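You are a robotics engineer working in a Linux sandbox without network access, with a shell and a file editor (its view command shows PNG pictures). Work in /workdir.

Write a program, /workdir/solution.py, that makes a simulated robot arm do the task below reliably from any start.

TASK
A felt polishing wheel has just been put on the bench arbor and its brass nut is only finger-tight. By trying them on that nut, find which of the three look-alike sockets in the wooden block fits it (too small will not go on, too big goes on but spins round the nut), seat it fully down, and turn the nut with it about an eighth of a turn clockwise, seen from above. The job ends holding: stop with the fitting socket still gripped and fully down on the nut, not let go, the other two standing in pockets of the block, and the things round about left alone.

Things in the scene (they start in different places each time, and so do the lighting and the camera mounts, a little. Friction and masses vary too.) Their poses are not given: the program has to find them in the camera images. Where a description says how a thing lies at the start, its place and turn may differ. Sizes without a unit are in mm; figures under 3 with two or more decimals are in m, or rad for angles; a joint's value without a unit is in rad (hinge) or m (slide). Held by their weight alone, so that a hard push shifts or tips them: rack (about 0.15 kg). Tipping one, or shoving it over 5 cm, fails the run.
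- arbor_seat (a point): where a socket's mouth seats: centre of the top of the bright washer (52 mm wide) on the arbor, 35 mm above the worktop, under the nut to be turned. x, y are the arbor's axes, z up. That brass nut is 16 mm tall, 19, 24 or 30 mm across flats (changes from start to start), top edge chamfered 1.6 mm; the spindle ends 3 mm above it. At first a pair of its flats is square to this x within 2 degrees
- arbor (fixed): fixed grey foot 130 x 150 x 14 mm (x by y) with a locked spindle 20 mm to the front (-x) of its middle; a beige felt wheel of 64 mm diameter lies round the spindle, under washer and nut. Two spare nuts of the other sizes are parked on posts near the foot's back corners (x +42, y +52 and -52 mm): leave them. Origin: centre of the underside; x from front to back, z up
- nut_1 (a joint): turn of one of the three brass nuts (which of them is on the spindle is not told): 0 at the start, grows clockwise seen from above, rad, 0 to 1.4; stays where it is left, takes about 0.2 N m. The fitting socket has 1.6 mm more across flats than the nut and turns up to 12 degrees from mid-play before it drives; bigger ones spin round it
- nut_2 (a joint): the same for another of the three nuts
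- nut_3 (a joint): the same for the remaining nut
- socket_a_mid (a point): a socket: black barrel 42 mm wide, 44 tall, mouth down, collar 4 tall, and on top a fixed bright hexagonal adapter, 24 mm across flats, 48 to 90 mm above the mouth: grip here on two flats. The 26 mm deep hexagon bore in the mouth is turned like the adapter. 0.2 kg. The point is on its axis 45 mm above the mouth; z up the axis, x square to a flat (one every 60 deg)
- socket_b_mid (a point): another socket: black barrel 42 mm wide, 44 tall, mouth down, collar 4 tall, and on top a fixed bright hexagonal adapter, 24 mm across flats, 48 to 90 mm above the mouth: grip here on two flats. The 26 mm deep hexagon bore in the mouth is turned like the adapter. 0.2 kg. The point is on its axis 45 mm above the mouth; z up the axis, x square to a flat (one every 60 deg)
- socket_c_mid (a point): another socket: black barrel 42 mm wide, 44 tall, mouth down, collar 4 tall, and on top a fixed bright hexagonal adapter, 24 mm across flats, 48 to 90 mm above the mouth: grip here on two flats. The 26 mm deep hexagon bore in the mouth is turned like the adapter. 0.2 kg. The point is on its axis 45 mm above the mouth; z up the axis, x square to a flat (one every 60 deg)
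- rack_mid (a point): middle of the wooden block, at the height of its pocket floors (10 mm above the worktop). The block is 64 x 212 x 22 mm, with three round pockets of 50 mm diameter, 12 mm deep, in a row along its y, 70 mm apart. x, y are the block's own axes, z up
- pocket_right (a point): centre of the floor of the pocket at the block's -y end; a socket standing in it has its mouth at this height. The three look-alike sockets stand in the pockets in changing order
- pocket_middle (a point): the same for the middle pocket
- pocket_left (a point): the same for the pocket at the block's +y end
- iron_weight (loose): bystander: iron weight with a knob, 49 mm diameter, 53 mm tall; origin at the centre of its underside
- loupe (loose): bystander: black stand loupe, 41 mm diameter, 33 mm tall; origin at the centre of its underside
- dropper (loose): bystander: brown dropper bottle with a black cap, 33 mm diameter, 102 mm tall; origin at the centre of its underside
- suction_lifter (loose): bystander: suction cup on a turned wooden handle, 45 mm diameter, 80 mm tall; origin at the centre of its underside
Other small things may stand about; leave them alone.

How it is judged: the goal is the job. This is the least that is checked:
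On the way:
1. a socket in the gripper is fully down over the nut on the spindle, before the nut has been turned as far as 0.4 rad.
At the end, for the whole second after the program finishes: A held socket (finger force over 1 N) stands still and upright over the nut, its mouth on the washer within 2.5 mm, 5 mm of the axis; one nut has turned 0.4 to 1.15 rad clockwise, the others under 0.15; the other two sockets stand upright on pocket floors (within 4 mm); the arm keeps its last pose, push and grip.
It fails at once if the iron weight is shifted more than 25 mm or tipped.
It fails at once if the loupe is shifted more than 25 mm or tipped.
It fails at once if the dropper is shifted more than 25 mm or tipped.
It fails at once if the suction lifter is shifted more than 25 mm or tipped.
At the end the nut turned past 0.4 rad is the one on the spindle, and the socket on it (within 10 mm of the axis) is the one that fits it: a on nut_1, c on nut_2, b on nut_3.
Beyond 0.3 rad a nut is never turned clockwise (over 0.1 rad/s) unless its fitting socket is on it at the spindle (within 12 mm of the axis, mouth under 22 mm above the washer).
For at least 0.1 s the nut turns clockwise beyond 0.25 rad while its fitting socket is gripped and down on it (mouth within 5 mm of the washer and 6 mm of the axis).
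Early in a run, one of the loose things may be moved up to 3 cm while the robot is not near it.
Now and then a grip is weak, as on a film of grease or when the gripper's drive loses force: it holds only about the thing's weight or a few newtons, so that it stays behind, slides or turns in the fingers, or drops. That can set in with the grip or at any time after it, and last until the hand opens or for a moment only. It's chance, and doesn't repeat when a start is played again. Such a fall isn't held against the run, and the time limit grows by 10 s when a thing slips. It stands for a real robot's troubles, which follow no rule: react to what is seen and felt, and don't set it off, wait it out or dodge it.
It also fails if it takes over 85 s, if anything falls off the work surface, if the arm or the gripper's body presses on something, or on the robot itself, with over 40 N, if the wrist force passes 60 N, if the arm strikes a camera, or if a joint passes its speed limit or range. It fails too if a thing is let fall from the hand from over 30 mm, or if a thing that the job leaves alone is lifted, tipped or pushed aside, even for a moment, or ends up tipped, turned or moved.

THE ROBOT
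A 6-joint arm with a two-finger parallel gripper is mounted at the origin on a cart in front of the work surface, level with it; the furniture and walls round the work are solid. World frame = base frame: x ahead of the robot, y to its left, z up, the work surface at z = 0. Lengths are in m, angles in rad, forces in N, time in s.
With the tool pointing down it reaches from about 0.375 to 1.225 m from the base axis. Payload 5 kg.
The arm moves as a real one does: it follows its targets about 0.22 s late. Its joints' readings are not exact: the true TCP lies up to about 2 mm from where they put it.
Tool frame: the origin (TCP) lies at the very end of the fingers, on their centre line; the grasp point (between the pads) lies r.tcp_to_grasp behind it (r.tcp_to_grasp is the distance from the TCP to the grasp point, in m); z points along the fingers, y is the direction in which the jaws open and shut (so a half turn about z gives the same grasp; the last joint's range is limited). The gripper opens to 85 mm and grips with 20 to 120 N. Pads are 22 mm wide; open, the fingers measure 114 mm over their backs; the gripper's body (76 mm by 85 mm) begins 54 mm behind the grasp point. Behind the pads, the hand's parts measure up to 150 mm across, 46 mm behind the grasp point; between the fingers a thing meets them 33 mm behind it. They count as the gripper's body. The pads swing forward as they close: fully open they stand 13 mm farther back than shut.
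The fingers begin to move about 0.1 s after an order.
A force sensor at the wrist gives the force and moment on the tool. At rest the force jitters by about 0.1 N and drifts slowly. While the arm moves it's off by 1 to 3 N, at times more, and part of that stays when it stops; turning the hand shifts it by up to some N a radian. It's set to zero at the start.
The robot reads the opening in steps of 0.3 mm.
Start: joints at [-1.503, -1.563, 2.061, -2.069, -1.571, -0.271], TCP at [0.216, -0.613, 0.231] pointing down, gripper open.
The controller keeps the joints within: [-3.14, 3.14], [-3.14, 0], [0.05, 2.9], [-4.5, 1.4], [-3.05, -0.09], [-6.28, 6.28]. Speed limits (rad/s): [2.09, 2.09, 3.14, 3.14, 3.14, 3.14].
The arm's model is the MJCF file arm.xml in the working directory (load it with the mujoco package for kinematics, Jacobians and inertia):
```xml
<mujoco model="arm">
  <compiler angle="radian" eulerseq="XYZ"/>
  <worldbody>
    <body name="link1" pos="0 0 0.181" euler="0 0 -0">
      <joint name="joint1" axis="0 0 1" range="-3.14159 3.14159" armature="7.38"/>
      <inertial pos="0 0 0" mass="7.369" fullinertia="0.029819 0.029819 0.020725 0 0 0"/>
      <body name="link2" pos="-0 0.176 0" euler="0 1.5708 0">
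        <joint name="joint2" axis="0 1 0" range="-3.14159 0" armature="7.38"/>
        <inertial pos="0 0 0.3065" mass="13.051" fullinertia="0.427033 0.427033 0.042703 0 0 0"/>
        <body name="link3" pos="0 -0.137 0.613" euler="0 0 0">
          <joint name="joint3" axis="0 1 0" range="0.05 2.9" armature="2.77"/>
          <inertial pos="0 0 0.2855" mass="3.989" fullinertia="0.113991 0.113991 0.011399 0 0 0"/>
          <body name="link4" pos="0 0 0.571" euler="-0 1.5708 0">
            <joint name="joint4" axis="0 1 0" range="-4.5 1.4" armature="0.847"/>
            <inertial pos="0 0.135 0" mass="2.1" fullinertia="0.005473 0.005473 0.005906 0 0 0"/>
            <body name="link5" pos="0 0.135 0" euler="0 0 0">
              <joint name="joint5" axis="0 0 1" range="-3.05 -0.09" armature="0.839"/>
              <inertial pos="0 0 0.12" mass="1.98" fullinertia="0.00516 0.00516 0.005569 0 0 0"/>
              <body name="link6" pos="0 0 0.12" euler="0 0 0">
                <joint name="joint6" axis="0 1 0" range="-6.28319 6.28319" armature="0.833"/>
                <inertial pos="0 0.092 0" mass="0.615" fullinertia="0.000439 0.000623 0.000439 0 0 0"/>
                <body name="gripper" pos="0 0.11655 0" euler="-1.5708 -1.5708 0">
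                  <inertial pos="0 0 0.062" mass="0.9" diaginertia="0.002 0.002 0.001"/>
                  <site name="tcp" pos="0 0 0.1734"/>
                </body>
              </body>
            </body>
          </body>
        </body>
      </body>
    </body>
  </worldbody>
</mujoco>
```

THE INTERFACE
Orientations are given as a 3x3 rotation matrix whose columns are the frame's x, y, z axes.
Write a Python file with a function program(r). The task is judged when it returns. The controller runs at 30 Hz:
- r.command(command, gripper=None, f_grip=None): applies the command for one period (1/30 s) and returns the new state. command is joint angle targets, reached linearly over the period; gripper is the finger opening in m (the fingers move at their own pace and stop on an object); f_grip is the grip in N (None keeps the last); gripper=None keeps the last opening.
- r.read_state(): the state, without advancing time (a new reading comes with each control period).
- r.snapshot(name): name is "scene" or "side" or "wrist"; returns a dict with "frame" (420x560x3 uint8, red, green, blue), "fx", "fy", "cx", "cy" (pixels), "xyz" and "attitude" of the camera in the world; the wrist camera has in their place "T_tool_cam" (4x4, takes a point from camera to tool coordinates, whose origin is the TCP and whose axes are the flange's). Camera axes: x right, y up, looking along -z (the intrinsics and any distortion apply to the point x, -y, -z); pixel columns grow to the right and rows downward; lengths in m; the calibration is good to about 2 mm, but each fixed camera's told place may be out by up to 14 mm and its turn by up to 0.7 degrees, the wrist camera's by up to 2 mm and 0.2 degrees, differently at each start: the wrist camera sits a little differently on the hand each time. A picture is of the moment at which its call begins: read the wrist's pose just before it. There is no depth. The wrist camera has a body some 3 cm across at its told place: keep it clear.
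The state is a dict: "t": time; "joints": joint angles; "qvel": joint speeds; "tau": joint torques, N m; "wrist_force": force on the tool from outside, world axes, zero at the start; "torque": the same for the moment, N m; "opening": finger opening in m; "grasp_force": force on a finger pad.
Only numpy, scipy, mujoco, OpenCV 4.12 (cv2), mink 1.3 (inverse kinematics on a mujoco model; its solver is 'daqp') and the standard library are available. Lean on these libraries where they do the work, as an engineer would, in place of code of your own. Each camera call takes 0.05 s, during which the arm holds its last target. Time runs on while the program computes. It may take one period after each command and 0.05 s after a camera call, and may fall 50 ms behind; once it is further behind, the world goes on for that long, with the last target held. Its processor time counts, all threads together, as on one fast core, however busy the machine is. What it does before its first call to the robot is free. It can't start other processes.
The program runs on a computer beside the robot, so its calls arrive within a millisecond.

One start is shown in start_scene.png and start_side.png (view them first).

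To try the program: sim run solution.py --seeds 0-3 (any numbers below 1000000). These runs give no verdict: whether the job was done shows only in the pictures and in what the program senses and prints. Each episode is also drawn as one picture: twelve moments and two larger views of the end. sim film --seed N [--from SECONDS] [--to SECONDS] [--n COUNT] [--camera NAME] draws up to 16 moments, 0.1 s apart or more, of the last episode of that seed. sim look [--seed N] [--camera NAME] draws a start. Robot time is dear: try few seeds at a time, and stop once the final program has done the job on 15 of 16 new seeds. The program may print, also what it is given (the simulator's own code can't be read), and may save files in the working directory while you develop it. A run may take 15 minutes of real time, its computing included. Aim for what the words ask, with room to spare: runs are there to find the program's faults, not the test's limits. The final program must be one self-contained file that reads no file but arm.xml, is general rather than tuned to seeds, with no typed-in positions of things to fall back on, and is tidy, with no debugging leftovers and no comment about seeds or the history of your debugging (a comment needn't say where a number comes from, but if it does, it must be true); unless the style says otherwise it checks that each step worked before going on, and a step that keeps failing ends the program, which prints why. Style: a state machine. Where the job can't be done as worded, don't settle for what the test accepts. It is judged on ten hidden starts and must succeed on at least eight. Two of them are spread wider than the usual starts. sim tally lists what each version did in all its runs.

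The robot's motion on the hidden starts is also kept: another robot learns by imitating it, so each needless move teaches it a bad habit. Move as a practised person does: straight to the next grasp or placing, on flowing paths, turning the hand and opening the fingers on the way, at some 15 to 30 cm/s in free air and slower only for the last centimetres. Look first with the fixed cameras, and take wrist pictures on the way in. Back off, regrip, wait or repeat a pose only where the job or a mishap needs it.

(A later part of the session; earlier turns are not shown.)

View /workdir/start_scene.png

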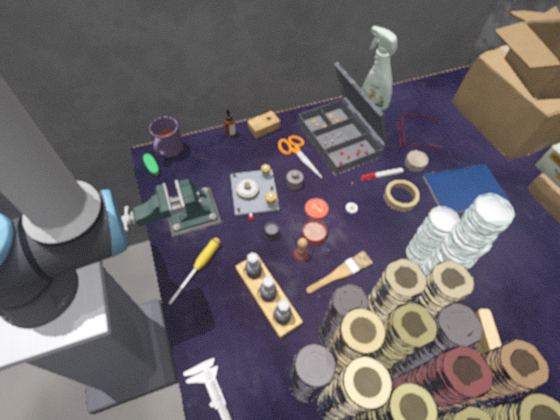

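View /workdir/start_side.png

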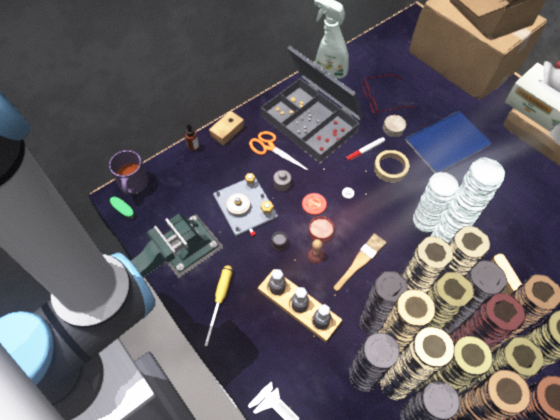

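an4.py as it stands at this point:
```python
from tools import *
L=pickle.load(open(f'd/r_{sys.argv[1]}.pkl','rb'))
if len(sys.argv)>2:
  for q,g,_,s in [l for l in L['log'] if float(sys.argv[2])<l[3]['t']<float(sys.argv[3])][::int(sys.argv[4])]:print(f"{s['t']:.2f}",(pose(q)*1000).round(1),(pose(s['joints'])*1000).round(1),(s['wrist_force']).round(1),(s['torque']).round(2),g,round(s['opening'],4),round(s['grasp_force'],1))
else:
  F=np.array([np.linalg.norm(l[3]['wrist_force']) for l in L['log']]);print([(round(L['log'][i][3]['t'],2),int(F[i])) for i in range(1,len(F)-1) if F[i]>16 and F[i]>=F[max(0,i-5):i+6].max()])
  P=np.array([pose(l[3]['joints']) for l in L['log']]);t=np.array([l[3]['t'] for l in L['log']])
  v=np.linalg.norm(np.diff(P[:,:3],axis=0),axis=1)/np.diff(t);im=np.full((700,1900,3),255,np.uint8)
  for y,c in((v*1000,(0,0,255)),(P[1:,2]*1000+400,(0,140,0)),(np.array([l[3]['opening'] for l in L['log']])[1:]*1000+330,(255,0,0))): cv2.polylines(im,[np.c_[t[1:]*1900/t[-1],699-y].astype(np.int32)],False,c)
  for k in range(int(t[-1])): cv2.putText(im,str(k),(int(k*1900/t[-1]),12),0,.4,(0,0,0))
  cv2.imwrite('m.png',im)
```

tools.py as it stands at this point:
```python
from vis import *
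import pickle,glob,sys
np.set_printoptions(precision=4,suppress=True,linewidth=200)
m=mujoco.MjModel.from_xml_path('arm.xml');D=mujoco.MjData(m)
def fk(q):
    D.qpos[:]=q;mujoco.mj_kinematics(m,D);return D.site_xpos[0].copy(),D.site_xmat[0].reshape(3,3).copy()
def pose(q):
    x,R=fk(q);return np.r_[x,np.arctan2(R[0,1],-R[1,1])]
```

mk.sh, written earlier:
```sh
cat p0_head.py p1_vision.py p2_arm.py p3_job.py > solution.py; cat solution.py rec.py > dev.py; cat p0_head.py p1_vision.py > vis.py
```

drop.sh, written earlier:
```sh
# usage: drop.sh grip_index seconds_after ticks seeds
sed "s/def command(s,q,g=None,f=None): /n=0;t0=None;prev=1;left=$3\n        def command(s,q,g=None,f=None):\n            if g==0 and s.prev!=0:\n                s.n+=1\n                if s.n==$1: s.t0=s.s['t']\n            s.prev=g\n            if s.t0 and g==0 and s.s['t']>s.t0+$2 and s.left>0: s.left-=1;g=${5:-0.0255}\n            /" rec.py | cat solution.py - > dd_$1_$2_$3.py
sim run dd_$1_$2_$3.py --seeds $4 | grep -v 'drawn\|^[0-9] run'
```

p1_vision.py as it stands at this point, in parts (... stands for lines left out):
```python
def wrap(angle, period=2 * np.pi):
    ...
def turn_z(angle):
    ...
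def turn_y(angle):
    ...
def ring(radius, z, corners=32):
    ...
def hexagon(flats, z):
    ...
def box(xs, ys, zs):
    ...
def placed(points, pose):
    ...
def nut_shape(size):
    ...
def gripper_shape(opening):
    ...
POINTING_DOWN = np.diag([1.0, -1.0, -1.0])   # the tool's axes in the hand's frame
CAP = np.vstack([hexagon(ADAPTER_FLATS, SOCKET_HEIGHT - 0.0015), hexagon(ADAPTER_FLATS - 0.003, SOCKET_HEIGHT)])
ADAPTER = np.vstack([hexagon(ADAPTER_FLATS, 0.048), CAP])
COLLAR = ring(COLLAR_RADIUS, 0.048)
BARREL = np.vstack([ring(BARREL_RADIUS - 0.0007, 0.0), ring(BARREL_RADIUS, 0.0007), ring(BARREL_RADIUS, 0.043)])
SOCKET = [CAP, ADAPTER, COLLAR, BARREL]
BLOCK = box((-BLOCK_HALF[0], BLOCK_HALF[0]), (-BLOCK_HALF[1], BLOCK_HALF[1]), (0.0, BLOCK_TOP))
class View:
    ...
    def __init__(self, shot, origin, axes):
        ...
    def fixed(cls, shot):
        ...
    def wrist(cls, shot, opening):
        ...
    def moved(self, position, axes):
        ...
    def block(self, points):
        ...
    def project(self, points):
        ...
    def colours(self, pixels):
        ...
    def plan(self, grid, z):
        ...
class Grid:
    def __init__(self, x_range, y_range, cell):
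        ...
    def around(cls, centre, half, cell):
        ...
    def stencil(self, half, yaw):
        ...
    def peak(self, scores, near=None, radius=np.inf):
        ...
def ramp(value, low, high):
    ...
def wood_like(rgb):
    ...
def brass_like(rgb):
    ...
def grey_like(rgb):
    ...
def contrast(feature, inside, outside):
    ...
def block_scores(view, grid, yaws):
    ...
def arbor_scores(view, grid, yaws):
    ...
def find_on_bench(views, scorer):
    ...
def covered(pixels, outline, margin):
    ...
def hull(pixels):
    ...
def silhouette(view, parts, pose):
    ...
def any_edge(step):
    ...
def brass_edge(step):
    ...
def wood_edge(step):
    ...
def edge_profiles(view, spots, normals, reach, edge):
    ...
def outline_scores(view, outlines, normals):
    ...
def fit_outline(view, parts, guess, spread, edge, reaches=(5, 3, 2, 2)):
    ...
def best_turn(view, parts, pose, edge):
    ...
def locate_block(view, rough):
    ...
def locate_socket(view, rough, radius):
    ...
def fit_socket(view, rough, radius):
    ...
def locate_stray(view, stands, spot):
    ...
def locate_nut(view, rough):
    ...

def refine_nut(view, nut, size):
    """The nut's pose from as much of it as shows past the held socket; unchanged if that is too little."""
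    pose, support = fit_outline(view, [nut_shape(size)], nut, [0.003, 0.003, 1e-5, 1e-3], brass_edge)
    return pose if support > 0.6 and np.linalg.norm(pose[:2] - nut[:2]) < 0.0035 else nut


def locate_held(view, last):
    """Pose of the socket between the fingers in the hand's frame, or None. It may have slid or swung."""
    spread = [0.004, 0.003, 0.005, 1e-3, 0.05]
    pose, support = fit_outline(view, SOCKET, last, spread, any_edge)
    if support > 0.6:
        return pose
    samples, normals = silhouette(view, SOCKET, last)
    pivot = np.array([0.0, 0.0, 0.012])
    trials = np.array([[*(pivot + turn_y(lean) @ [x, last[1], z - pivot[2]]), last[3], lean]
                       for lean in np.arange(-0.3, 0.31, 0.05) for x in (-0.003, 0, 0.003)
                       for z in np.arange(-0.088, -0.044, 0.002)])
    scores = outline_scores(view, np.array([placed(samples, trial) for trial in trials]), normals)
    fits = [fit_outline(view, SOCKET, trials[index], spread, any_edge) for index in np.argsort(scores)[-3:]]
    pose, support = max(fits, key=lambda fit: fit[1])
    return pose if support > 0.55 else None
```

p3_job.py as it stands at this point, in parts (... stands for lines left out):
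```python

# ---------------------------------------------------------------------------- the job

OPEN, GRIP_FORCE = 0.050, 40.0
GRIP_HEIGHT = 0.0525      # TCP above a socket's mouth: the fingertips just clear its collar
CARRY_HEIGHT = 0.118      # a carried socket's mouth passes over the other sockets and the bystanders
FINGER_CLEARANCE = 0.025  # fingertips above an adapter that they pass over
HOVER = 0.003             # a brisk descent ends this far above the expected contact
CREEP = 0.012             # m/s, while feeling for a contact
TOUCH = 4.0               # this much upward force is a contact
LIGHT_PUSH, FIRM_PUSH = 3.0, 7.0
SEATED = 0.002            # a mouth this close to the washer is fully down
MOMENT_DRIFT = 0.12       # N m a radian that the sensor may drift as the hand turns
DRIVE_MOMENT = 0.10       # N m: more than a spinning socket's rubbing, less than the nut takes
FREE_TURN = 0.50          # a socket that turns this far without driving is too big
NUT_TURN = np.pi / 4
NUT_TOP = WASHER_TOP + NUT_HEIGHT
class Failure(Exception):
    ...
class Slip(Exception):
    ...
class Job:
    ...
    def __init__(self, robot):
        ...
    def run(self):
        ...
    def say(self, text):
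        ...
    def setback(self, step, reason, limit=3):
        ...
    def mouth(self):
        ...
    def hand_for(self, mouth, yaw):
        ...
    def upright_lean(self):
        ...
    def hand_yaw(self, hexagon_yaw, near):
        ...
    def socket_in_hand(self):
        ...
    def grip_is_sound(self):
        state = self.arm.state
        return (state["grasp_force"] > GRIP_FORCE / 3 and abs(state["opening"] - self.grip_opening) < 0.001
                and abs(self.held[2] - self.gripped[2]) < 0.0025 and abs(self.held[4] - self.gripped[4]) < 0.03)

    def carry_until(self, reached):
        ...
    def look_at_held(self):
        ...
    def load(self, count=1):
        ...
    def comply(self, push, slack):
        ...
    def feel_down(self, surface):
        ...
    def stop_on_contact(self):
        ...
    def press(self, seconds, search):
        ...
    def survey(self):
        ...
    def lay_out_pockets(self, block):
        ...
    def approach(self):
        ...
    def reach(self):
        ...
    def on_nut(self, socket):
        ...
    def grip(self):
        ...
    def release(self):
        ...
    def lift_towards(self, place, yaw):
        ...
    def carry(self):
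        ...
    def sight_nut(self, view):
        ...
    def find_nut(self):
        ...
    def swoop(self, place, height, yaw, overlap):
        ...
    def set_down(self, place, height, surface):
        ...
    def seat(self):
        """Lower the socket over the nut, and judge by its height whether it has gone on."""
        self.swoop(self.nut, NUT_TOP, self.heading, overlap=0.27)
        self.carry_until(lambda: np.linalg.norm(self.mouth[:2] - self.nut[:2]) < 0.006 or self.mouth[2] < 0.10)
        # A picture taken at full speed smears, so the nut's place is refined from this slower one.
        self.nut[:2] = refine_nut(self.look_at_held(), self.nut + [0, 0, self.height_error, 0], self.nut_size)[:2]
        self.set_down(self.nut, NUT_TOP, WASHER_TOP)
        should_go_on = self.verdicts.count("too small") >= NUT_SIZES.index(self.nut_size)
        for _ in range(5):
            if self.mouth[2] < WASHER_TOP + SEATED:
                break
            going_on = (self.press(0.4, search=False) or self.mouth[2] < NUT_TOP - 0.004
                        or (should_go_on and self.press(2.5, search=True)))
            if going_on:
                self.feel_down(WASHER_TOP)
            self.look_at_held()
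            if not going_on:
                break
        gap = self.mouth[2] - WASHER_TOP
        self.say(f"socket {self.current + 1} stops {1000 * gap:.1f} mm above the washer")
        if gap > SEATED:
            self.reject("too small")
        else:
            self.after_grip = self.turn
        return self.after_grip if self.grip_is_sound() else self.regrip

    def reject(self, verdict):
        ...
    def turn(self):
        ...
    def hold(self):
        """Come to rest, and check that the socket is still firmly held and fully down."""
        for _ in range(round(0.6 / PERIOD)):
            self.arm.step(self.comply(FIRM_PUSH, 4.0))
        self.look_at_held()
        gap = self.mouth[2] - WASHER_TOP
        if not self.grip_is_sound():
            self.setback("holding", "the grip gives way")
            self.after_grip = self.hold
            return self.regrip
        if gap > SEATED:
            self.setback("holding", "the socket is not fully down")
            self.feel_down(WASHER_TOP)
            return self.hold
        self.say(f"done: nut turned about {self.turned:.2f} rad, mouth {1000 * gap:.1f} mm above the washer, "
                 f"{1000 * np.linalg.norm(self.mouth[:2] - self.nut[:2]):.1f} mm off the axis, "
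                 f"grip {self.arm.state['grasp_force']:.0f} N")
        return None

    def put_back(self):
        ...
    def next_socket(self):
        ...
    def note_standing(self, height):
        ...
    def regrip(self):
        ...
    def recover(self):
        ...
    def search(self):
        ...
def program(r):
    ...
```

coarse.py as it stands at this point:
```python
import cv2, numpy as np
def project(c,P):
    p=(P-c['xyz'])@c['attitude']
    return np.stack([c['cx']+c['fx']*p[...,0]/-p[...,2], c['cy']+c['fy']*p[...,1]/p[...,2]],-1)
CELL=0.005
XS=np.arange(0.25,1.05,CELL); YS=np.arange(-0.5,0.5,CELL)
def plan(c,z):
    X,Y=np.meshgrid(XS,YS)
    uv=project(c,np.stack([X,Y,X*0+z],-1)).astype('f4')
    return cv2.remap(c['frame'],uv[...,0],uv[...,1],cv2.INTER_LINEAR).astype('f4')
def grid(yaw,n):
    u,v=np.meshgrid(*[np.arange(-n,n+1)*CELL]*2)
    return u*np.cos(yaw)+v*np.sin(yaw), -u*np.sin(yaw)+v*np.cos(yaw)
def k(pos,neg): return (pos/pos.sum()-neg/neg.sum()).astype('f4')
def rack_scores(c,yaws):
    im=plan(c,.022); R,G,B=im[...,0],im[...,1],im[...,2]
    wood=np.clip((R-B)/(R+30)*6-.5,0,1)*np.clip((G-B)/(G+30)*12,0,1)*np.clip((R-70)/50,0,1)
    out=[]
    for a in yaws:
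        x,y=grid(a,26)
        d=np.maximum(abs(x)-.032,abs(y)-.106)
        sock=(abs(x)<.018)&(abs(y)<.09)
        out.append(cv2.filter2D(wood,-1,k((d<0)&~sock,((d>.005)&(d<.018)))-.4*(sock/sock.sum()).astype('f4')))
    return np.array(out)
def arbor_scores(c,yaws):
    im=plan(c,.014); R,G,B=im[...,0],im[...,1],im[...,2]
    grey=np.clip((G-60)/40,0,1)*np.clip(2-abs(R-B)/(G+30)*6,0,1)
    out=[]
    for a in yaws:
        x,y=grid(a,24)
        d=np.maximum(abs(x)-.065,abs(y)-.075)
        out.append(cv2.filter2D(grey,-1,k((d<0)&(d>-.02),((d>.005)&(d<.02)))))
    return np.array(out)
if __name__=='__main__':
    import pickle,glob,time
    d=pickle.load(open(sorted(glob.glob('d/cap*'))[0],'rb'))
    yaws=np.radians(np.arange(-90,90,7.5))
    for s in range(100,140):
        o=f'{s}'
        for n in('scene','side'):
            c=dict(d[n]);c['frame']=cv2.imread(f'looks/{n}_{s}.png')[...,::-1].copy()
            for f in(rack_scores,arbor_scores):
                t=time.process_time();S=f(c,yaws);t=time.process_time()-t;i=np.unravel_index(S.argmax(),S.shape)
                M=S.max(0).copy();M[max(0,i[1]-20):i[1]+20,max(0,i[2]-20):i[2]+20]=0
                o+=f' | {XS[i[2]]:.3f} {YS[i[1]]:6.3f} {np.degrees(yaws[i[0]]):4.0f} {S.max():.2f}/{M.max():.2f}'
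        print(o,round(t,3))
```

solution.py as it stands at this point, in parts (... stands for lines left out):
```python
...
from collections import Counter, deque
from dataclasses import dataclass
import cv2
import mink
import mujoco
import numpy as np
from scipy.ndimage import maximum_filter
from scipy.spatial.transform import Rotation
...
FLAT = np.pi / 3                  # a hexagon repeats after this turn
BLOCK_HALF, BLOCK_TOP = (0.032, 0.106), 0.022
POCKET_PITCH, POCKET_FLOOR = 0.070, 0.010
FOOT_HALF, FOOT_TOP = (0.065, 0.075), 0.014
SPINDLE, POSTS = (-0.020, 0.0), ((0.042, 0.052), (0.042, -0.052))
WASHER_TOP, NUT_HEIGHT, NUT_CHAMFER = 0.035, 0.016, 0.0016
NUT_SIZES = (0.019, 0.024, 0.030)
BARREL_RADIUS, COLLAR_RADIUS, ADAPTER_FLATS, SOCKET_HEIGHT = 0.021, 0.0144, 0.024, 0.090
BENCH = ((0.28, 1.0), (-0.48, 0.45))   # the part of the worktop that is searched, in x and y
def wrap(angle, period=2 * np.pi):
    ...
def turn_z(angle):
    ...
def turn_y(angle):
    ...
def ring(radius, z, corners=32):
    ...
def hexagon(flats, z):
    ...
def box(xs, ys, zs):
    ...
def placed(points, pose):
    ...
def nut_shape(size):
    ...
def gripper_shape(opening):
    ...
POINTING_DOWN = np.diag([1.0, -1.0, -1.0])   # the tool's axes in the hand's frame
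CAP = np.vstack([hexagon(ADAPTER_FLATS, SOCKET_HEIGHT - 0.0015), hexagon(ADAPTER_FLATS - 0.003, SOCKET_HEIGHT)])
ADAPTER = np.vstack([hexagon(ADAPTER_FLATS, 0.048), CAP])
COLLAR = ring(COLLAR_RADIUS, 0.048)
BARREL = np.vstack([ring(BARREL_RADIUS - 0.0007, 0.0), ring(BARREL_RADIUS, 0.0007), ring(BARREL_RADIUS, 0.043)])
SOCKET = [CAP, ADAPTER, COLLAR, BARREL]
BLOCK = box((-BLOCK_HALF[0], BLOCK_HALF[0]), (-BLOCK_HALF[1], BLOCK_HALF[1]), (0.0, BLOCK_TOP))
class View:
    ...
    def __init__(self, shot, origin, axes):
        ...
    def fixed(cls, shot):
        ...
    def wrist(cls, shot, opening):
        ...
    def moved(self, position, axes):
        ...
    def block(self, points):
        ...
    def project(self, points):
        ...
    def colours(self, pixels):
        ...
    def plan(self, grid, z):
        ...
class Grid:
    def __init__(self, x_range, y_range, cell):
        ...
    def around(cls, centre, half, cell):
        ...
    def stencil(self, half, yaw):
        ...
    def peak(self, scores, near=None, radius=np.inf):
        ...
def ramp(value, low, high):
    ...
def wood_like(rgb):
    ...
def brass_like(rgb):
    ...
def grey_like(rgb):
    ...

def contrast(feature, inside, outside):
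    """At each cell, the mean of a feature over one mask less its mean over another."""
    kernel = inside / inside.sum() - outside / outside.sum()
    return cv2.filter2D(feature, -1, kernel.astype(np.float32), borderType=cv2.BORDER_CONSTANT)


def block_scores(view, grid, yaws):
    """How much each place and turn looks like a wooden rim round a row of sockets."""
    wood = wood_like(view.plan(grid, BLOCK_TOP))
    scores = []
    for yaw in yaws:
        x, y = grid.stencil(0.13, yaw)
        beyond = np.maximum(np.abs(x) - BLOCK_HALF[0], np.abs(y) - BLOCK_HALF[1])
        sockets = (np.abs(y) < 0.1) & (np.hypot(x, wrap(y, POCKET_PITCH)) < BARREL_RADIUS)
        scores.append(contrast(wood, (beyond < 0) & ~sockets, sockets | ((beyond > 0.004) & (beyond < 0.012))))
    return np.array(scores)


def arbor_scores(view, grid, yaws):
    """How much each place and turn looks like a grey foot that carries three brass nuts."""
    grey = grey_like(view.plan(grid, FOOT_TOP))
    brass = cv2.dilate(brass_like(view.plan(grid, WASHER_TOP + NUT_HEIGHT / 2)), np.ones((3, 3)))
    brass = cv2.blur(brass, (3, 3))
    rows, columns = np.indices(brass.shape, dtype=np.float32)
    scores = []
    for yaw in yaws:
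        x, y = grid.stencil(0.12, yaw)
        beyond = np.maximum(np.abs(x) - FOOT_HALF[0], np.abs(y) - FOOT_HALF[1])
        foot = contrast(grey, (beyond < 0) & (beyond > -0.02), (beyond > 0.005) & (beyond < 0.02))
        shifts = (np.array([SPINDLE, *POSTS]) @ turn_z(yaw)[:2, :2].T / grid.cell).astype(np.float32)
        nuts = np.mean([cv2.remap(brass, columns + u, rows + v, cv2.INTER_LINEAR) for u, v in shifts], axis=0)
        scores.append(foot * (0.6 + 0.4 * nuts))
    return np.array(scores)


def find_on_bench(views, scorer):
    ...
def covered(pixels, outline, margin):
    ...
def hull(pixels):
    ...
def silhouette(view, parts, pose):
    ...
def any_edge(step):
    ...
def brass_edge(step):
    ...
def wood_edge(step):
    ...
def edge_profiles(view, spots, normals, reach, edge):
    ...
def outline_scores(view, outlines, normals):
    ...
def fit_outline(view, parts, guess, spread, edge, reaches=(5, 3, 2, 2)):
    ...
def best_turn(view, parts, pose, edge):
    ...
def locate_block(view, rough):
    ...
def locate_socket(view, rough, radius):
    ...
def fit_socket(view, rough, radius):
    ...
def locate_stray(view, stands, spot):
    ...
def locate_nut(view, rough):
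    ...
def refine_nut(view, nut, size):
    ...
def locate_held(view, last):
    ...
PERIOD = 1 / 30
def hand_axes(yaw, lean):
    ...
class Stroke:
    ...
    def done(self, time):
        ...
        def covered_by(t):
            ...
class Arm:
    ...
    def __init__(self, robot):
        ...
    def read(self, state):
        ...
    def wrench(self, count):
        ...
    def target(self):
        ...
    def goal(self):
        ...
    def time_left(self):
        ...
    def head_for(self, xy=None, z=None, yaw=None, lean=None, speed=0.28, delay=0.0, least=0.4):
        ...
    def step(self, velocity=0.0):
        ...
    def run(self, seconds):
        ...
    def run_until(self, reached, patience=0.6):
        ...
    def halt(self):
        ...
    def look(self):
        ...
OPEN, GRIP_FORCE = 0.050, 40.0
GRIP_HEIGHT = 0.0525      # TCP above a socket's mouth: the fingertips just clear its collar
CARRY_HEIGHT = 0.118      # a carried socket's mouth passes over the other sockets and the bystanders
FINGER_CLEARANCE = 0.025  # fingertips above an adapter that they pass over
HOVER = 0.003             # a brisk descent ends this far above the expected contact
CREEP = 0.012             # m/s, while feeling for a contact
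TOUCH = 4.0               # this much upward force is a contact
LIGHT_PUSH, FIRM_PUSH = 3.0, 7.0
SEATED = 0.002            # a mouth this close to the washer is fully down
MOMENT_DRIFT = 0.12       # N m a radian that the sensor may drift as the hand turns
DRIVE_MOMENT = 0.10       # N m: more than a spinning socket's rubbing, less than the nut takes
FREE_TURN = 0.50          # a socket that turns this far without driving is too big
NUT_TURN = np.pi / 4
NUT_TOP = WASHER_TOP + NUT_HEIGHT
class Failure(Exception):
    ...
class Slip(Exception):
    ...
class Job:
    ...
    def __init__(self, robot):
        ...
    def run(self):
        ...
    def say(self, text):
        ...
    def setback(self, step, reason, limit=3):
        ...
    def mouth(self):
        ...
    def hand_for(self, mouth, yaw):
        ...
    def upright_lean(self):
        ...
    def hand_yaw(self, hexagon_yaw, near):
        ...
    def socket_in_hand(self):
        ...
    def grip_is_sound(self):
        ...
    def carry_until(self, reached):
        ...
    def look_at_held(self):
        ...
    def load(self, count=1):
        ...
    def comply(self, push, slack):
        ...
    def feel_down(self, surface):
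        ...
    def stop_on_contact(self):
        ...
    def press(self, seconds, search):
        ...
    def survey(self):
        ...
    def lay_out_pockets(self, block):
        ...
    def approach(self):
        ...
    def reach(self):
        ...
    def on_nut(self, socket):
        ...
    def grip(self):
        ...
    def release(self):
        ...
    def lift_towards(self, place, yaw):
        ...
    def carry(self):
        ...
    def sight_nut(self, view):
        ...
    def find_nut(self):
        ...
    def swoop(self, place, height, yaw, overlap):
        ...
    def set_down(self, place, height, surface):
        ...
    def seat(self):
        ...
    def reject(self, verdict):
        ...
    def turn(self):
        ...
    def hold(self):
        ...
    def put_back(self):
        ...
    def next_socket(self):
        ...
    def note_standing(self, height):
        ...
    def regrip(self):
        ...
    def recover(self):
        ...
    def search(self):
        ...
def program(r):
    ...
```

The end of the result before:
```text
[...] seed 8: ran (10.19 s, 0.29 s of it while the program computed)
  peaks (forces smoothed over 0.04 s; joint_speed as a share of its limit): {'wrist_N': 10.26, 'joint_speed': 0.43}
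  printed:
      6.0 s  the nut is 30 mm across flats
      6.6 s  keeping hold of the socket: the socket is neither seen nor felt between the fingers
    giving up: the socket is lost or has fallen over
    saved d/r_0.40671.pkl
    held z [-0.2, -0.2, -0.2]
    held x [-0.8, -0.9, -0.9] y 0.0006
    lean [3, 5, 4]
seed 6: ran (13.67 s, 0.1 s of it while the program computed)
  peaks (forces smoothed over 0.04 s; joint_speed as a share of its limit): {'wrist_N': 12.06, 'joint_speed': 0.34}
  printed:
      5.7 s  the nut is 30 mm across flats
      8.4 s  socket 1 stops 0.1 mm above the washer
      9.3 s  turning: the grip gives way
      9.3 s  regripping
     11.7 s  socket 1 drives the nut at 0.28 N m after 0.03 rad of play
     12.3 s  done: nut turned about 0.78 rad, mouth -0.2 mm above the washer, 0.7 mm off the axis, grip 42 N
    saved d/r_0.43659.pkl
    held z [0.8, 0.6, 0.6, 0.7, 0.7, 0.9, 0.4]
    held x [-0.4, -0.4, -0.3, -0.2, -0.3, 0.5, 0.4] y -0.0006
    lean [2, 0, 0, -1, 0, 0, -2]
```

```bash
cd /workdir; python an4.py 0.40090 6 14 8; python an4.py 0.42190 4.2 6 3;python -c "
import pickle,cv2,numpy as np
g=lambda f,i:pickle.load(open(f'd/r_{f}.pkl','rb'))['pics'][i][2]['frame'][...,::-1]
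cv2.imwrite('m.png',np.hstack([g('0.40671',i) for i in (-3,-2,-1)]))"
```

View /workdir/m.png

```text
6.01 [ 577.3  -24.9   66.9 1426.2] [ 577.2  -24.9   69.4 1426.2] [-5.3 -1.4 -1.1] [-0.02  0.11  0.07] 0.0 0.0234 43.0
6.33 [ 577.3  -24.9   68.4 1426.2] [ 577.7  -25.    68.2 1426.2] [-5.7 -1.1  0.1] [-0.01  0.15  0.07] 0.05 0.0269 0.0
6.64 [ 577.3  -25.3   65.4 1433.6] [ 577.3  -25.    68.1 1426.9] [-5.  -1.3  0.8] [-0.01  0.12  0.06] 0.05 0.05 0.0
6.91 [ 577.2  -25.7   62.4 1441. ] [ 577.2  -25.5   64.2 1436.6] [-5.4 -1.3  0.1] [-0.01  0.11  0.07] 0.0 0.05 0.0
7.17 [ 577.2  -25.7   62.4 1441. ] [ 577.3  -25.7   62.7 1440.5] [-6.4 -1.5  5.7] [0.03 0.43 0.07] 0.0 0.0234 40.3
7.49 [ 577.2  -25.7   68.9 1441. ] [ 577.3  -25.7   62.8 1441. ] [-5.3 -1.4 -1.6] [-0.02  0.14  0.08] 0.0 0.0234 39.8
7.81 [ 577.3  -25.1  129.4 1441. ] [ 577.3  -25.7   89.4 1441. ] [-4.9 -1.1 -2. ] [-0.02  0.11  0.06] 0.0 0.0237 24.8
8.07 [ 581.7    9.3  170.1 1440.8] [ 579.   -18.8  141.1 1440.8] [-6.3 -1.7  0.1] [-0.2   0.13  0.07] 0.0 0.0237 24.7
8.34 [ 591.    82.1  170.7 1440.4] [ 585.    27.7  166.7 1440.4] [-4.5 -2.2 -2.5] [-0.11  0.12  0.07] 0.0 0.0237 24.7
8.66 [ 600.1  151.4  170.7 1439.4] [ 595.4  108.8  170.5 1440.4] [-4.6 -0.4 -1.4] [0.08 0.09 0.09] 0.0 0.0237 24.7
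8.93 [ 609.   169.3  160.3 1417.4] [ 603.   154.9  169.9 1432.5] [-5.9 -0.8 -1.4] [0.13 0.12 0.07] 0.0 0.0237 24.7
9.24 [ 609.4  169.3  114.2 1416.7] [ 608.8  168.2  142.6 1418.5] [-5.2 -1.4 -2. ] [0.01 0.11 0.08] 0.0 0.0237 24.7
9.51 [ 609.7  169.3  105.8 1416.7] [ 609.3  169.2  113.6 1416.9] [-5.4 -1.4 -1.8] [-0.01  0.12  0.06] 0.0 0.0237 24.7
9.78 [ 609.7  169.3  102.6 1416.7] [ 609.5  169.3  105.6 1416.7] [-5.7 -1.6 -1.6] [-0.02  0.14  0.08] 0.0 0.0237 24.7
10.04 [ 609.7  169.3   99.4 1416.7] [ 609.6  169.3  101.9 1416.7] [-5.3 -1.1 -1.3] [-0.01  0.13  0.07] 0.0 0.0237 24.7
10.31 [ 609.7  169.3   96.2 1416.7] [ 609.6  169.3   98.6 1416.7] [-5.6 -1.1 -1.7] [-0.01  0.12  0.08] 0.0 0.0237 24.7
10.57 [ 609.7  169.3   93.  1416.7] [ 609.6  169.3   95.4 1416.7] [-5.6 -1.3 -1.4] [-0.01  0.13  0.07] 0.0 0.0237 24.7
10.84 [ 609.7  169.3   89.8 1416.7] [ 609.6  169.3   92.2 1416.7] [-5.8 -1.2 -1. ] [-0.02  0.14  0.07] 0.0 0.0237 24.7
11.11 [ 609.7  169.3   86.6 1416.7] [ 609.6  169.3   89.  1416.7] [-5.3 -1.3 -2.1] [-0.01  0.13  0.07] 0.0 0.0237 24.7
11.43 [ 609.7  169.3   88.  1394.5] [ 609.6  169.3   87.4 1415.3] [-5.2 -1.7 -1.5] [-0.02  0.12  0.07] 0.0 0.0237 24.3
11.69 [ 609.7  169.3   88.  1256.7] [ 609.6  169.3   87.8 1359. ] [-5.6 -1.2 -1.1] [-0.01  0.13  0.07] 0.0 0.0237 24.3
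11.96 [ 609.7  169.3   87.9 1096.7] [ 609.6  169.3   87.9 1220.6] [-5.4 -0.3 -0.2] [0.02 0.26 0.28] 0.0 0.0237 26.2
12.22 [609.7 169.3  87.8 936.7] [ 609.6  169.4   87.8 1063.1] [-5.7  0.1  1.1] [0.11 0.44 0.27] 0.0 0.0237 24.7
12.49 [609.7 169.3  87.6 776.7] [609.7 169.4  87.8 903.4] [-7.   1.   2.1] [0.26 0.6  0.28] 0.0 0.0237 24.7
12.76 [609.7 169.3  87.5 616.7] [609.7 169.4  87.7 743.4] [-6.2  1.9  2.5] [0.45 0.59 0.28] 0.0 0.0237 24.7
13.03 [609.7 169.3  87.4 502.8] [609.7 169.5  87.6 590.8] [-5.8  2.6  3. ] [0.61 0.57 0.27] 0.0 0.0237 24.7
13.29 [609.7 169.3  87.3 492.5] [609.7 169.5  87.5 508.8] [-5.1  2.4  2.5] [0.65 0.53 0.26] 0.0 0.0237 24.7
13.56 [609.7 169.3  87.2 492.5] [609.7 169.5  87.4 494.5] [-5.5  2.5  2.5] [0.65 0.51 0.25] 0.0 0.0237 24.6
4.22 [ 593.  -117.9   62.5 1722.3] [ 593.  -117.9   63.  1722.3] [-2.5 -2.2 -0.2] [-0.02  0.04  0.02] 0.0 0.0266 0.0
4.33 [ 593.  -117.9   62.5 1722.3] [ 593.2 -118.    63.  1722.3] [-4.2 -1.9  6.3] [0.15 0.44 0.03] 0.0 0.0234 39.9
4.47 [ 593.  -117.9   62.9 1722.3] [ 593.3 -118.1   62.9 1722.3] [-2.8 -2.2  4. ] [-0.02 -0.04  0.02] 0.0 0.0234 39.8
4.58 [ 593.  -117.9   69.  1722.3] [ 593.1 -118.    63.  1722.3] [-2.7 -2.2 -2.1] [-0.02 -0.01  0.02] 0.0 0.0234 39.1
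4.67 [ 593.  -117.9   85.5 1722.3] [ 592.7 -117.8   65.3 1722.2] [-2.8 -2.1 -3.4] [-0.02  0.03  0.01] 0.0 0.0237 28.9
4.78 [ 593.  -117.9  111.  1722.3] [ 592.6 -117.7   73.7 1722.2] [-3.1 -2.3 -4.4] [-0.02  0.04  0.03] 0.0 0.0237 28.3
4.92 [ 593.  -117.9  138.2 1722.3] [ 593.1 -118.    96.5 1722.3] [-1.9 -2.4 -4.5] [-0.03  0.02  0.01] 0.0 0.0237 28.2
5.03 [ 593.  -117.8  159.  1722.2] [ 593.2 -118.   115.1 1722.3] [-1.3 -2.5 -3.5] [-0.02  0.04  0.02] 0.0 0.0237 28.2
5.12 [ 592.7 -114.8  169.1 1720.9] [ 593.5 -118.   135.4 1722.4] [-1.8 -3.1 -2. ] [-0.05  0.01  0.02] 0.0 0.0237 28.2
5.22 [ 591.5 -104.   171.  1715.9] [ 593.5 -116.8  152.1 1721.6] [-2.4 -4.7 -1.4] [-0.13  0.01  0.02] 0.0 0.0237 28.2
5.33 [ 589.3  -83.9  171.  1706.7] [ 592.8 -111.3  162.1 1718.9] [-1.9 -4.2 -1.4] [-0.2   0.01  0.03] 0.0 0.0237 28.2
5.42 [ 586.4  -57.5  171.  1694.6] [ 591.4  -99.2  167.1 1713.3] [-2.4 -3.4 -1.6] [-0.21  0.01  0.03] 0.0 0.0237 28.2
5.53 [ 583.4  -29.7  171.  1681.9] [ 589.4  -80.4  169.2 1704.7] [-2.5 -2.9 -2.6] [-0.16  0.02  0.02] 0.0 0.0237 28.2
5.62 [ 580.4   -1.8  171.  1669.1] [ 587.   -56.8  170.2 1694.1] [-2.2 -2.9 -1.9] [-0.08  0.02  0.02] 0.0 0.0237 28.2
5.72 [ 577.3   26.   171.  1656.4] [ 584.4  -30.9  170.5 1682.4] [-3.5 -2.4 -0.4] [-0.06  0.04  0.01] 0.0 0.0237 28.2
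5.83 [ 574.3   53.8  171.  1643.7] [ 581.5   -3.9  170.7 1670.1] [-1.9 -2.6 -2.9] [-0.04  0.02  0.04] 0.0 0.0237 28.3
5.92 [ 571.3   81.7  171.  1630.9] [ 578.6   23.5  170.8 1657.6] [-4.  -0.8 -2.6] [-0.02  0.03  0.02] 0.0 0.0237 28.3
```

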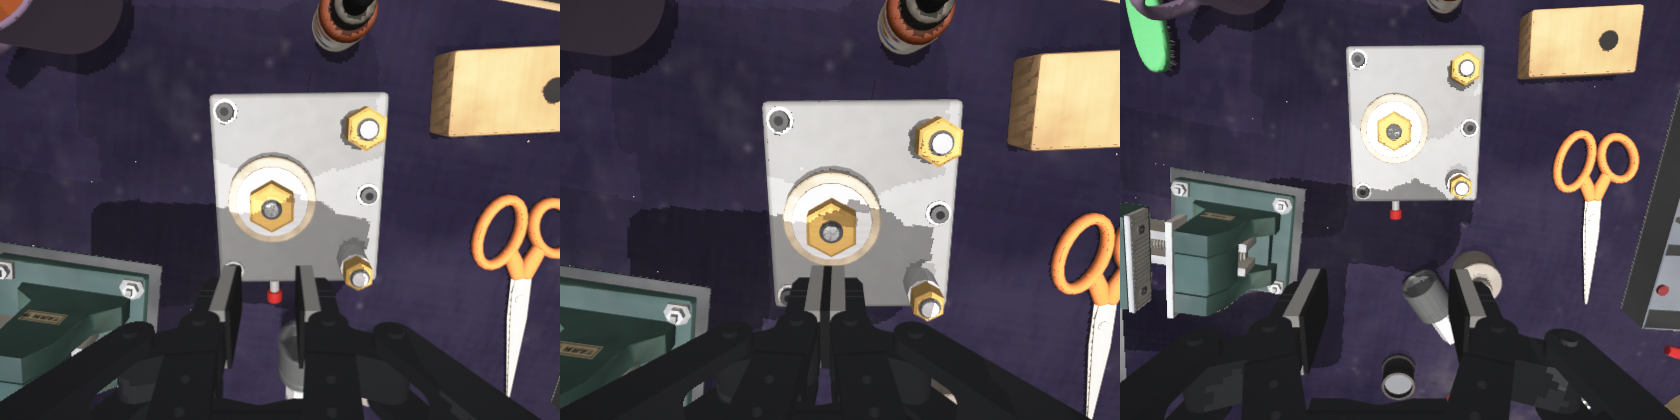

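```bash
cd /workdir; cat > an7.py <<'E'
from tools import *
import time
rng=np.random.default_rng(0);n=bad=none=0;sup=[];T=[]
for f in sorted(glob.glob('d/r_*')):
    L=pickle.load(open(f,'rb'));nom=np.array([0,0,-.0525,FLAT/2,0])
    for i,(nm,s,sh) in enumerate(L['pics'][2:14]):
        if not(.022<s['opening']<.0245 and s['grasp_force']>10):continue
        v=View.wrist(sh,s['opening']);p,su=fit_outline(v,SOCKET,nom,[0.004, 0.003, 0.005, 1e-3, 0.05],any_edge)
        sup.append(su)
        if su<.75:continue
        for dz in(.003,.005,.008,.015,-.004):
            t=time.process_time();o=locate_held(v,p+[0,0,dz,0,0]);T.append(time.process_time()-t);n+=1
            if o is None:none+=1
            elif abs(o[2]-p[2])>.0012 or abs(o[0]-p[0])>.0007:bad+=1;print(f,i,dz,((o-p)*1000).round(1))
print(n,bad,none,np.percentile(sup,[0,2,5,10,50]),np.percentile(T,[50,100]))
E
python an7.py | tail -12
python - <<'E'
s=open('/workdir/p1_vision.py').read()
i=s.index("def locate_held")
s=s[:i]+'''def locate_held(view, last):
    """Pose of the socket between the fingers in the hand's frame, or None. It may have slid or swung."""
    spread = [0.003, 0.003, 0.003, 1e-3, 0.03]
    fits = [fit_outline(view, SOCKET, last, spread, any_edge, (3, 2, 2))]
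    if fits[0][1] < 0.6 or np.linalg.norm(fits[0][0][:3] - last[:3]) > 0.0012:
        pivot = np.array([0.0, 0.0, 0.012])
        trials = []
        for z in np.arange(-0.088, -0.044, 0.004):
            samples, normals = silhouette(view, SOCKET, [0, last[1], z, last[3], 0])
            poses = [[*(pivot + turn_y(lean) @ [x, last[1], z + dz - pivot[2]]), last[3], lean]
                     for lean in np.arange(-0.2, 0.21, 0.05) for x in (-0.002, 0, 0.002) for dz in (-0.001, 0.001)]
            scores = outline_scores(view, np.array([placed(samples, pose) for pose in poses]), normals)
            trials.append((scores.max(), poses[np.argmax(scores)]))
        fits += [fit_outline(view, SOCKET, pose, spread, any_edge, (3, 2, 2)) for _, pose in sorted(trials)[-3:]]
    pose, support = max(fits, key=lambda fit: fit[1])
    return pose if support > 0.55 else None

'''
open('/workdir/p1_vision.py','w').write(s)
E
sh mk.sh; python an7.py | tail -22
```

```text
d/r_0.40671.pkl 3 0.005 [ 2.  -0.3  8.8 -0.  31.8]
d/r_0.40975.pkl 3 0.005 [ 1.8 -0.2  8.  -0.  29.2]
d/r_0.41347.pkl 8 0.003 [ -1.8   0.2  -9.4   0.  -81. ]
d/r_0.41347.pkl 8 0.015 [  0.6   0.    1.4  -0.  -36.6]
d/r_0.42754.pkl 3 0.003 [ 1.6 -0.2  7.4 -0.  27.2]
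d/r_0.43659.pkl 2 0.005 [ 1.1 -0.1  4.8 -0.  17.2]
d/r_0.43659.pkl 7 0.005 [ 1.2 -0.1  5.2 -0.  18.2]
d/r_0.43659.pkl 8 0.005 [ 1.2 -0.1  5.3 -0.  19. ]
d/r_0.43659.pkl 11 0.005 [ 1.  -0.1  4.6 -0.  16.2]
d/r_0.43661.pkl 3 0.005 [ 1.1 -0.   4.   0.   4.2]
d/r_0.43661.pkl 5 0.005 [ 0.6 -0.2  3.1  0.  12.5]
390 17 0 [0.6232 0.6372 0.6679 0.7121 0.9118] [0.0078 0.0534]
d/r_0.40090.pkl 2 0.003 [ 0.4 -0.   1.9  0.   6.8]
d/r_0.40090.pkl 7 0.003 [ 0.6 -0.1  2.9 -0.  10.3]
d/r_0.40090.pkl 8 0.003 [ 0.8 -0.2  3.5 -0.  12.3]
d/r_0.43180.pkl 4 0.003 [ 0.7 -0.   3.2 -0.  12.7]
d/r_0.43661.pkl 9 0.003 [ 0.6 -0.1  3.1 -0.  11.7]
390 5 0 [0.6232 0.6372 0.6679 0.7121 0.9118] [0.0471 0.0513]
```

```bash
cd /workdir; python - <<'E'
s=open('/workdir/p1_vision.py').read()
s=s.replace('''    fits = [fit_outline(view, SOCKET, last, spread, any_edge, (3, 2, 2))]
    if fits[0][1] < 0.6 or np.linalg.norm(fits[0][0][:3] - last[:3]) > 0.0012:
''','''    fits = [fit_outline(view, SOCKET, last, spread, any_edge, (3, 2, 2))]
    pose, support = fits[0]
    if support < 0.6 or np.linalg.norm(pose[:3] - last[:3]) > 0.0012 or abs(pose[4] - last[4]) > 0.005:
''')
open('/workdir/p1_vision.py','w').write(s)
E
sh mk.sh; python an7.py | tail; cat > an8.py <<'E'
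from tools import *
d=pickle.load(open('d/w_0.540_-0.240.pkl','rb'));g=Grid((.45,.8),(-.52,-.17),.0007);T=[]
for z in(0,.127):
  row=[]
  for i in(0,1,2):
    s,(x,R),sh=d['pics'][i];v=View.wrist(sh,.05).moved(x,R@POINTING_DOWN);im=v.plan(g,z).astype('u1')[::-1,:,::-1].copy()
    c=(int((.558-.45)/.0007),int((-.17+.307)/.0007));cv2.circle(im,c,int(.075/.0007),(0,255,0));cv2.circle(im,c,3,(0,0,255));row.append(im)
  T.append(np.hstack(row))
cv2.imwrite('m.png',np.vstack(T))
E
python an8.py
```

View /workdir/m.png

```text
390 0 0 [0.6232 0.6372 0.6679 0.7121 0.9118] [0.0412 0.0561]
```

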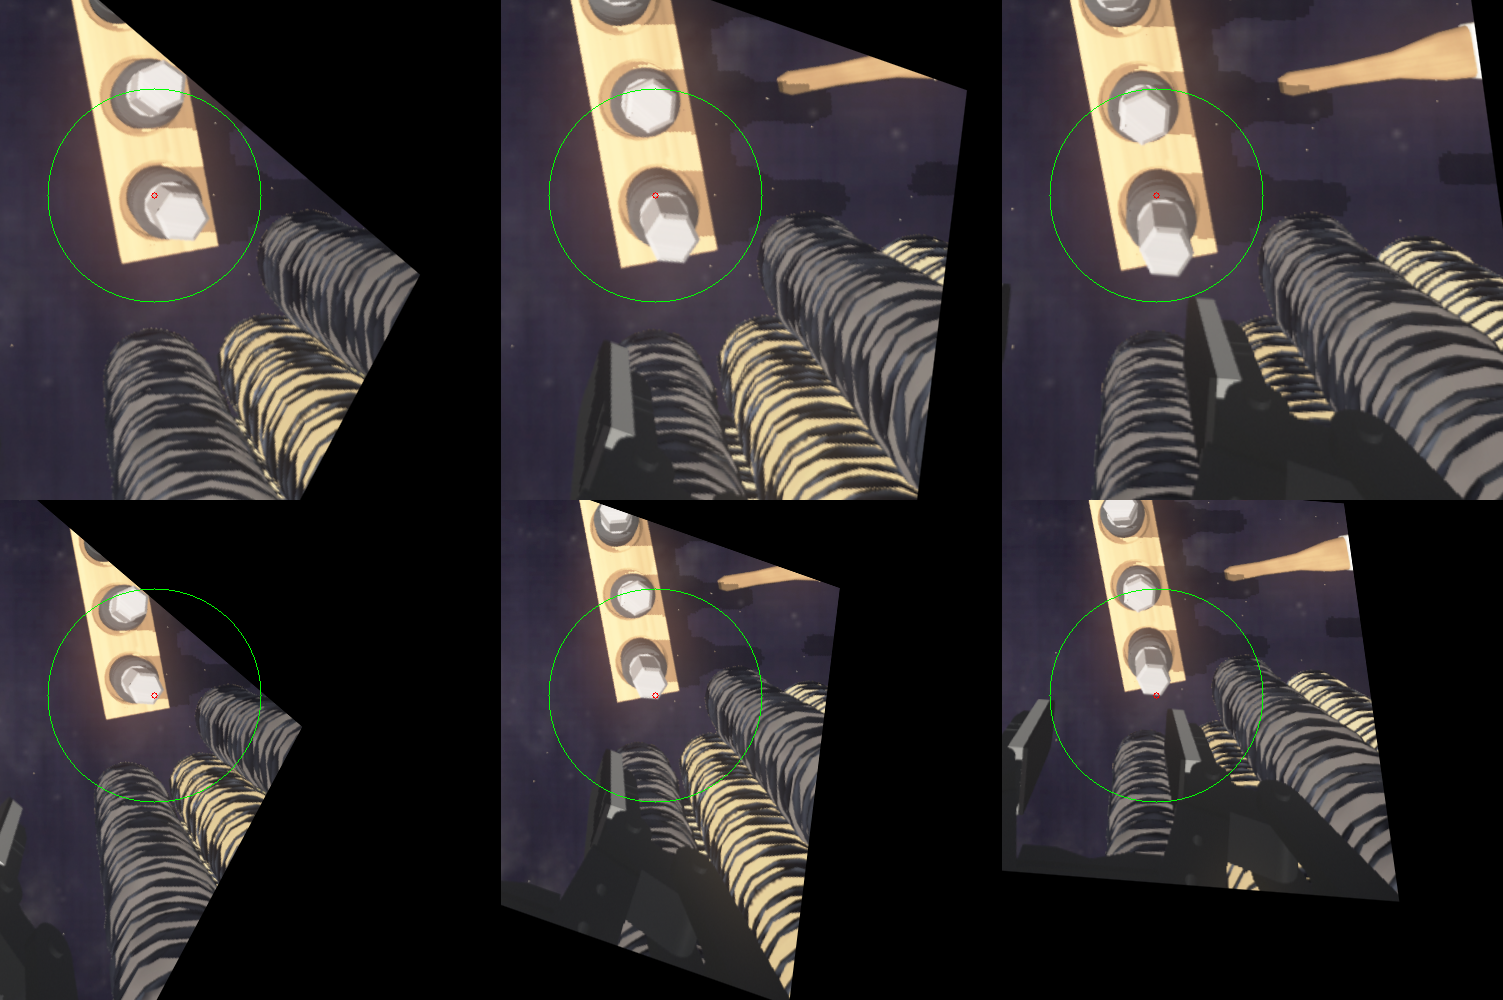

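```bash
cd /workdir; sed -i 's/OPEN, GRIP_FORCE = 0.050/OPEN, GRIP_FORCE = 0.045/; s/> GRIP_FORCE \/ 3 and/> GRIP_FORCE \/ 2 and/' p3_job.py
python - <<'E'
s=open('/workdir/p3_job.py').read()
s=s.replace('''        if gap > SEATED:
            self.reject("too small")''','''        if gap > NUT_HEIGHT / 2:
            self.reject("too small")''')
open('/workdir/p3_job.py','w').write(s)
E
sh mk.sh; cat > an9.py <<'E'
from tools import *
d=pickle.load(open(sorted(glob.glob('d/cap*'))[0],'rb'));g=Grid(*BENCH,.006);yaws=np.radians(np.arange(-60,61,7.5));R=[]
for s in range(100,140):
    o=[]
    for f in(block_scores,arbor_scores):
        for n in('scene','side'):
            c=dict(d[n]);c['frame']=cv2.imread(f'looks/{n}_{s}.png')[...,::-1].copy()
            S=f(View.fixed(c),g,yaws);p,t,sc=g.peak(S);o+=[sc,np.where(np.hypot(g.x-p[0],g.y-p[1])>.05,S,-1).max()]
    R.append(o)
R=np.array(R);print(R.min(0),R.max(0),(R[:,::2]-R[:,1::2]).min(0),sep='\n')
E
python an9.py
sh drop.sh 1 5.45 14 10 0.034 > o1 & sh drop.sh 1 2.55 14 7 0.034 > o2 &  sh drop.sh 1 0.62 14 6 0.034 >o3 & sh drop.sh 1 2.9 2 12 0.025 > o4; wait; cat o1 o2 o3 o4 | grep -v 'held\|lean'
```

```text
[0.5369 0.4619 0.4395 0.2819 0.5622 0.3182 0.7503 0.3423]
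[0.7658 0.6038 0.7569 0.5615 0.8897 0.4842 0.9208 0.5727]
[0.0257 0.1047 0.1834 0.2958]
seed 10: ran (23.63 s, 0.07 s of it while the program computed)
  peaks (forces smoothed over 0.04 s; joint_speed as a share of its limit): {'wrist_N': 20.35, 'joint_speed': 0.32}
  printed:
      4.4 s  keeping hold of the socket: the socket slides as it is lifted
      4.8 s  regripping
      7.4 s  the nut is 30 mm across flats
      9.2 s  socket 1 stops 16.5 mm above the washer
      9.2 s  socket 1 is too small
      9.5 s  keeping hold of the socket: the socket slides as it is lifted
      9.8 s  regripping
     19.9 s  socket 2 stops 0.0 mm above the washer
     21.7 s  socket 2 drives the nut at 0.26 N m after 0.12 rad of play
     22.3 s  done: nut turned about 0.78 rad, mouth 0.4 mm above the washer, 1.3 mm off the axis, grip 40 N
    saved d/r_0.40370.pkl
seed 7: ran (12.3 s, 0.07 s of it while the program computed)
  peaks (forces smoothed over 0.04 s; joint_speed as a share of its limit): {'wrist_N': 18.53, 'joint_speed': 0.3}
  printed:
      5.8 s  the nut is 30 mm across flats
      7.4 s  socket 1 stops -0.0 mm above the washer
      7.4 s  regripping
     10.3 s  socket 1 drives the nut at 0.22 N m after 0.12 rad of play
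     10.9 s  done: nut turned about 0.78 rad, mouth 0.5 mm above the washer, 0.5 mm off the axis, grip 40 N
    saved d/r_0.40090.pkl
seed 6: ran (16.8 s, 0.28 s of it while the program computed)
  peaks (forces smoothed over 0.04 s; joint_speed as a share of its limit): {'wrist_N': 11.9, 'joint_speed': 0.34}
  printed:
      5.3 s  keeping hold of the socket: the fingers have shut on nothing
      6.9 s  the socket stands at [ 0.494 -0.071  0.01 ]
     10.3 s  the nut is 30 mm across flats
     13.0 s  socket 1 stops 0.2 mm above the washer
     14.8 s  socket 1 drives the nut at 0.30 N m after 0.12 rad of play
     15.4 s  done: nut turned about 0.78 rad, mouth -0.0 mm above the washer, 0.6 mm off the axis, grip 42 N
    saved d/r_0.43659.pkl
seed 12: ran (21.87 s, 0.07 s of it while the program computed)
  peaks (forces smoothed over 0.04 s; joint_speed as a share of its limit): {'wrist_N': 26.82, 'joint_speed': 0.37}
  printed:
      5.9 s  the nut is 24 mm across flats
      7.6 s  socket 1 stops 14.4 mm above the washer
      7.6 s  socket 1 is too small
      7.6 s  regripping
     18.1 s  socket 2 stops 0.0 mm above the washer
     19.9 s  socket 2 drives the nut at 0.21 N m after 0.16 rad of play
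     20.5 s  done: nut turned about 0.78 rad, mouth 0.1 mm above the washer, 0.6 mm off the axis, grip 40 N
    saved d/r_0.43180.pkl
```

```bash
cd /workdir; rm -f dd_*; python - <<'E'
s=open('/workdir/p1_vision.py').read()
i=s.index("        sockets = (np.abs(y)");j=s.index("    return np.array(scores)",i)
s=s[:i]+'''        sockets = (np.abs(y) < 0.1) & (np.hypot(x, wrap(y, POCKET_PITCH)) < BARREL_RADIUS)
        rim, around = (beyond < 0) & ~sockets, (beyond > 0.004) & (beyond < 0.012)
        scores.append(np.minimum(*[contrast(wood, rim & half, (sockets | around) & half) for half in (x < 0, x > 0)])
                      * (1 - ramp(contrast(wood, sockets | around, beyond > 1 if False else around & False | (beyond > 0.03)), 9, 10)))
'''.replace('''
                      * (1 - ramp(contrast(wood, sockets | around, beyond > 1 if False else around & False | (beyond > 0.03)), 9, 10)))''',')').replace("(x < 0, x > 0)","(y < 0, y > 0)")+s[j:]
open('/workdir/p1_vision.py','w').write(s)
E
sh mk.sh; sed -i 's/o+=\[sc,/S2=np.where(np.hypot(g.x-p[0],g.y-p[1])>.1,S,-1);(f is block_scores and s%8==0) and print(n,p,sc,g.peak(S2));o+=[sc,/; s/>.05,S,-1).max/>.1,S,-1).max/' an9.py; python an9.py; grep -n -A14 "def block_scores" solution.py
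```

```text
scene [ 0.58  -0.048] 0.5350568 (array([0.778, 0.3  ]), np.int64(9), np.float32(0.29275027))
side [ 0.532 -0.072] 0.5405879 (array([ 0.964, -0.09 ]), np.int64(8), np.float32(0.2622923))
scene [ 0.562 -0.138] 0.61186564 (array([0.76 , 0.306]), np.int64(9), np.float32(0.29088908))
side [ 0.538 -0.156] 0.56019914 (array([0.754, 0.276]), np.int64(9), np.float32(0.26749834))
scene [ 0.472 -0.192] 0.6480693 (array([ 0.46, -0.06]), np.int64(11), np.float32(0.31651202))
side [ 0.436 -0.246] 0.5003476 (array([ 0.418, -0.12 ]), np.int64(11), np.float32(0.30228272))
scene [ 0.55  -0.156] 0.5624849 (array([0.754, 0.306]), np.int64(9), np.float32(0.27308849))
side [ 0.514 -0.18 ] 0.62989503 (array([ 0.442, -0.09 ]), np.int64(16), np.float32(0.32389325))
scene [ 0.568 -0.15 ] 0.5839337 (array([ 0.484, -0.042]), np.int64(16), np.float32(0.29819646))
side [ 0.526 -0.216] 0.6431698 (array([ 0.964, -0.144]), np.int64(8), np.float32(0.26040483))
[0.483  0.2637 0.3968 0.2398 0.5622 0.3182 0.7503 0.3423]
[0.7481 0.3341 0.7544 0.3459 0.8897 0.4842 0.9208 0.5727]
[0.1516 0.0966 0.1834 0.2958]
187:def block_scores(view, grid, yaws):
188-    """How much each place and turn looks like a wooden rim round a row of sockets."""
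189-    wood = wood_like(view.plan(grid, BLOCK_TOP))
190-    scores = []
191-    for yaw in yaws:
192-        x, y = grid.stencil(0.13, yaw)
193-        beyond = np.maximum(np.abs(x) - BLOCK_HALF[0], np.abs(y) - BLOCK_HALF[1])
194-        sockets = (np.abs(y) < 0.1) & (np.hypot(x, wrap(y, POCKET_PITCH)) < BARREL_RADIUS)
195-        rim, around = (beyond < 0) & ~sockets, (beyond > 0.004) & (beyond < 0.012)
196-        scores.append(np.minimum(*[contrast(wood, rim & half, (sockets | around) & half) for half in (y < 0, y > 0)]))
197-    return np.array(scores)
198-
199-
200-def arbor_scores(view, grid, yaws):
201-    """How much each place and turn looks like a grey foot that carries three brass nuts."""
```

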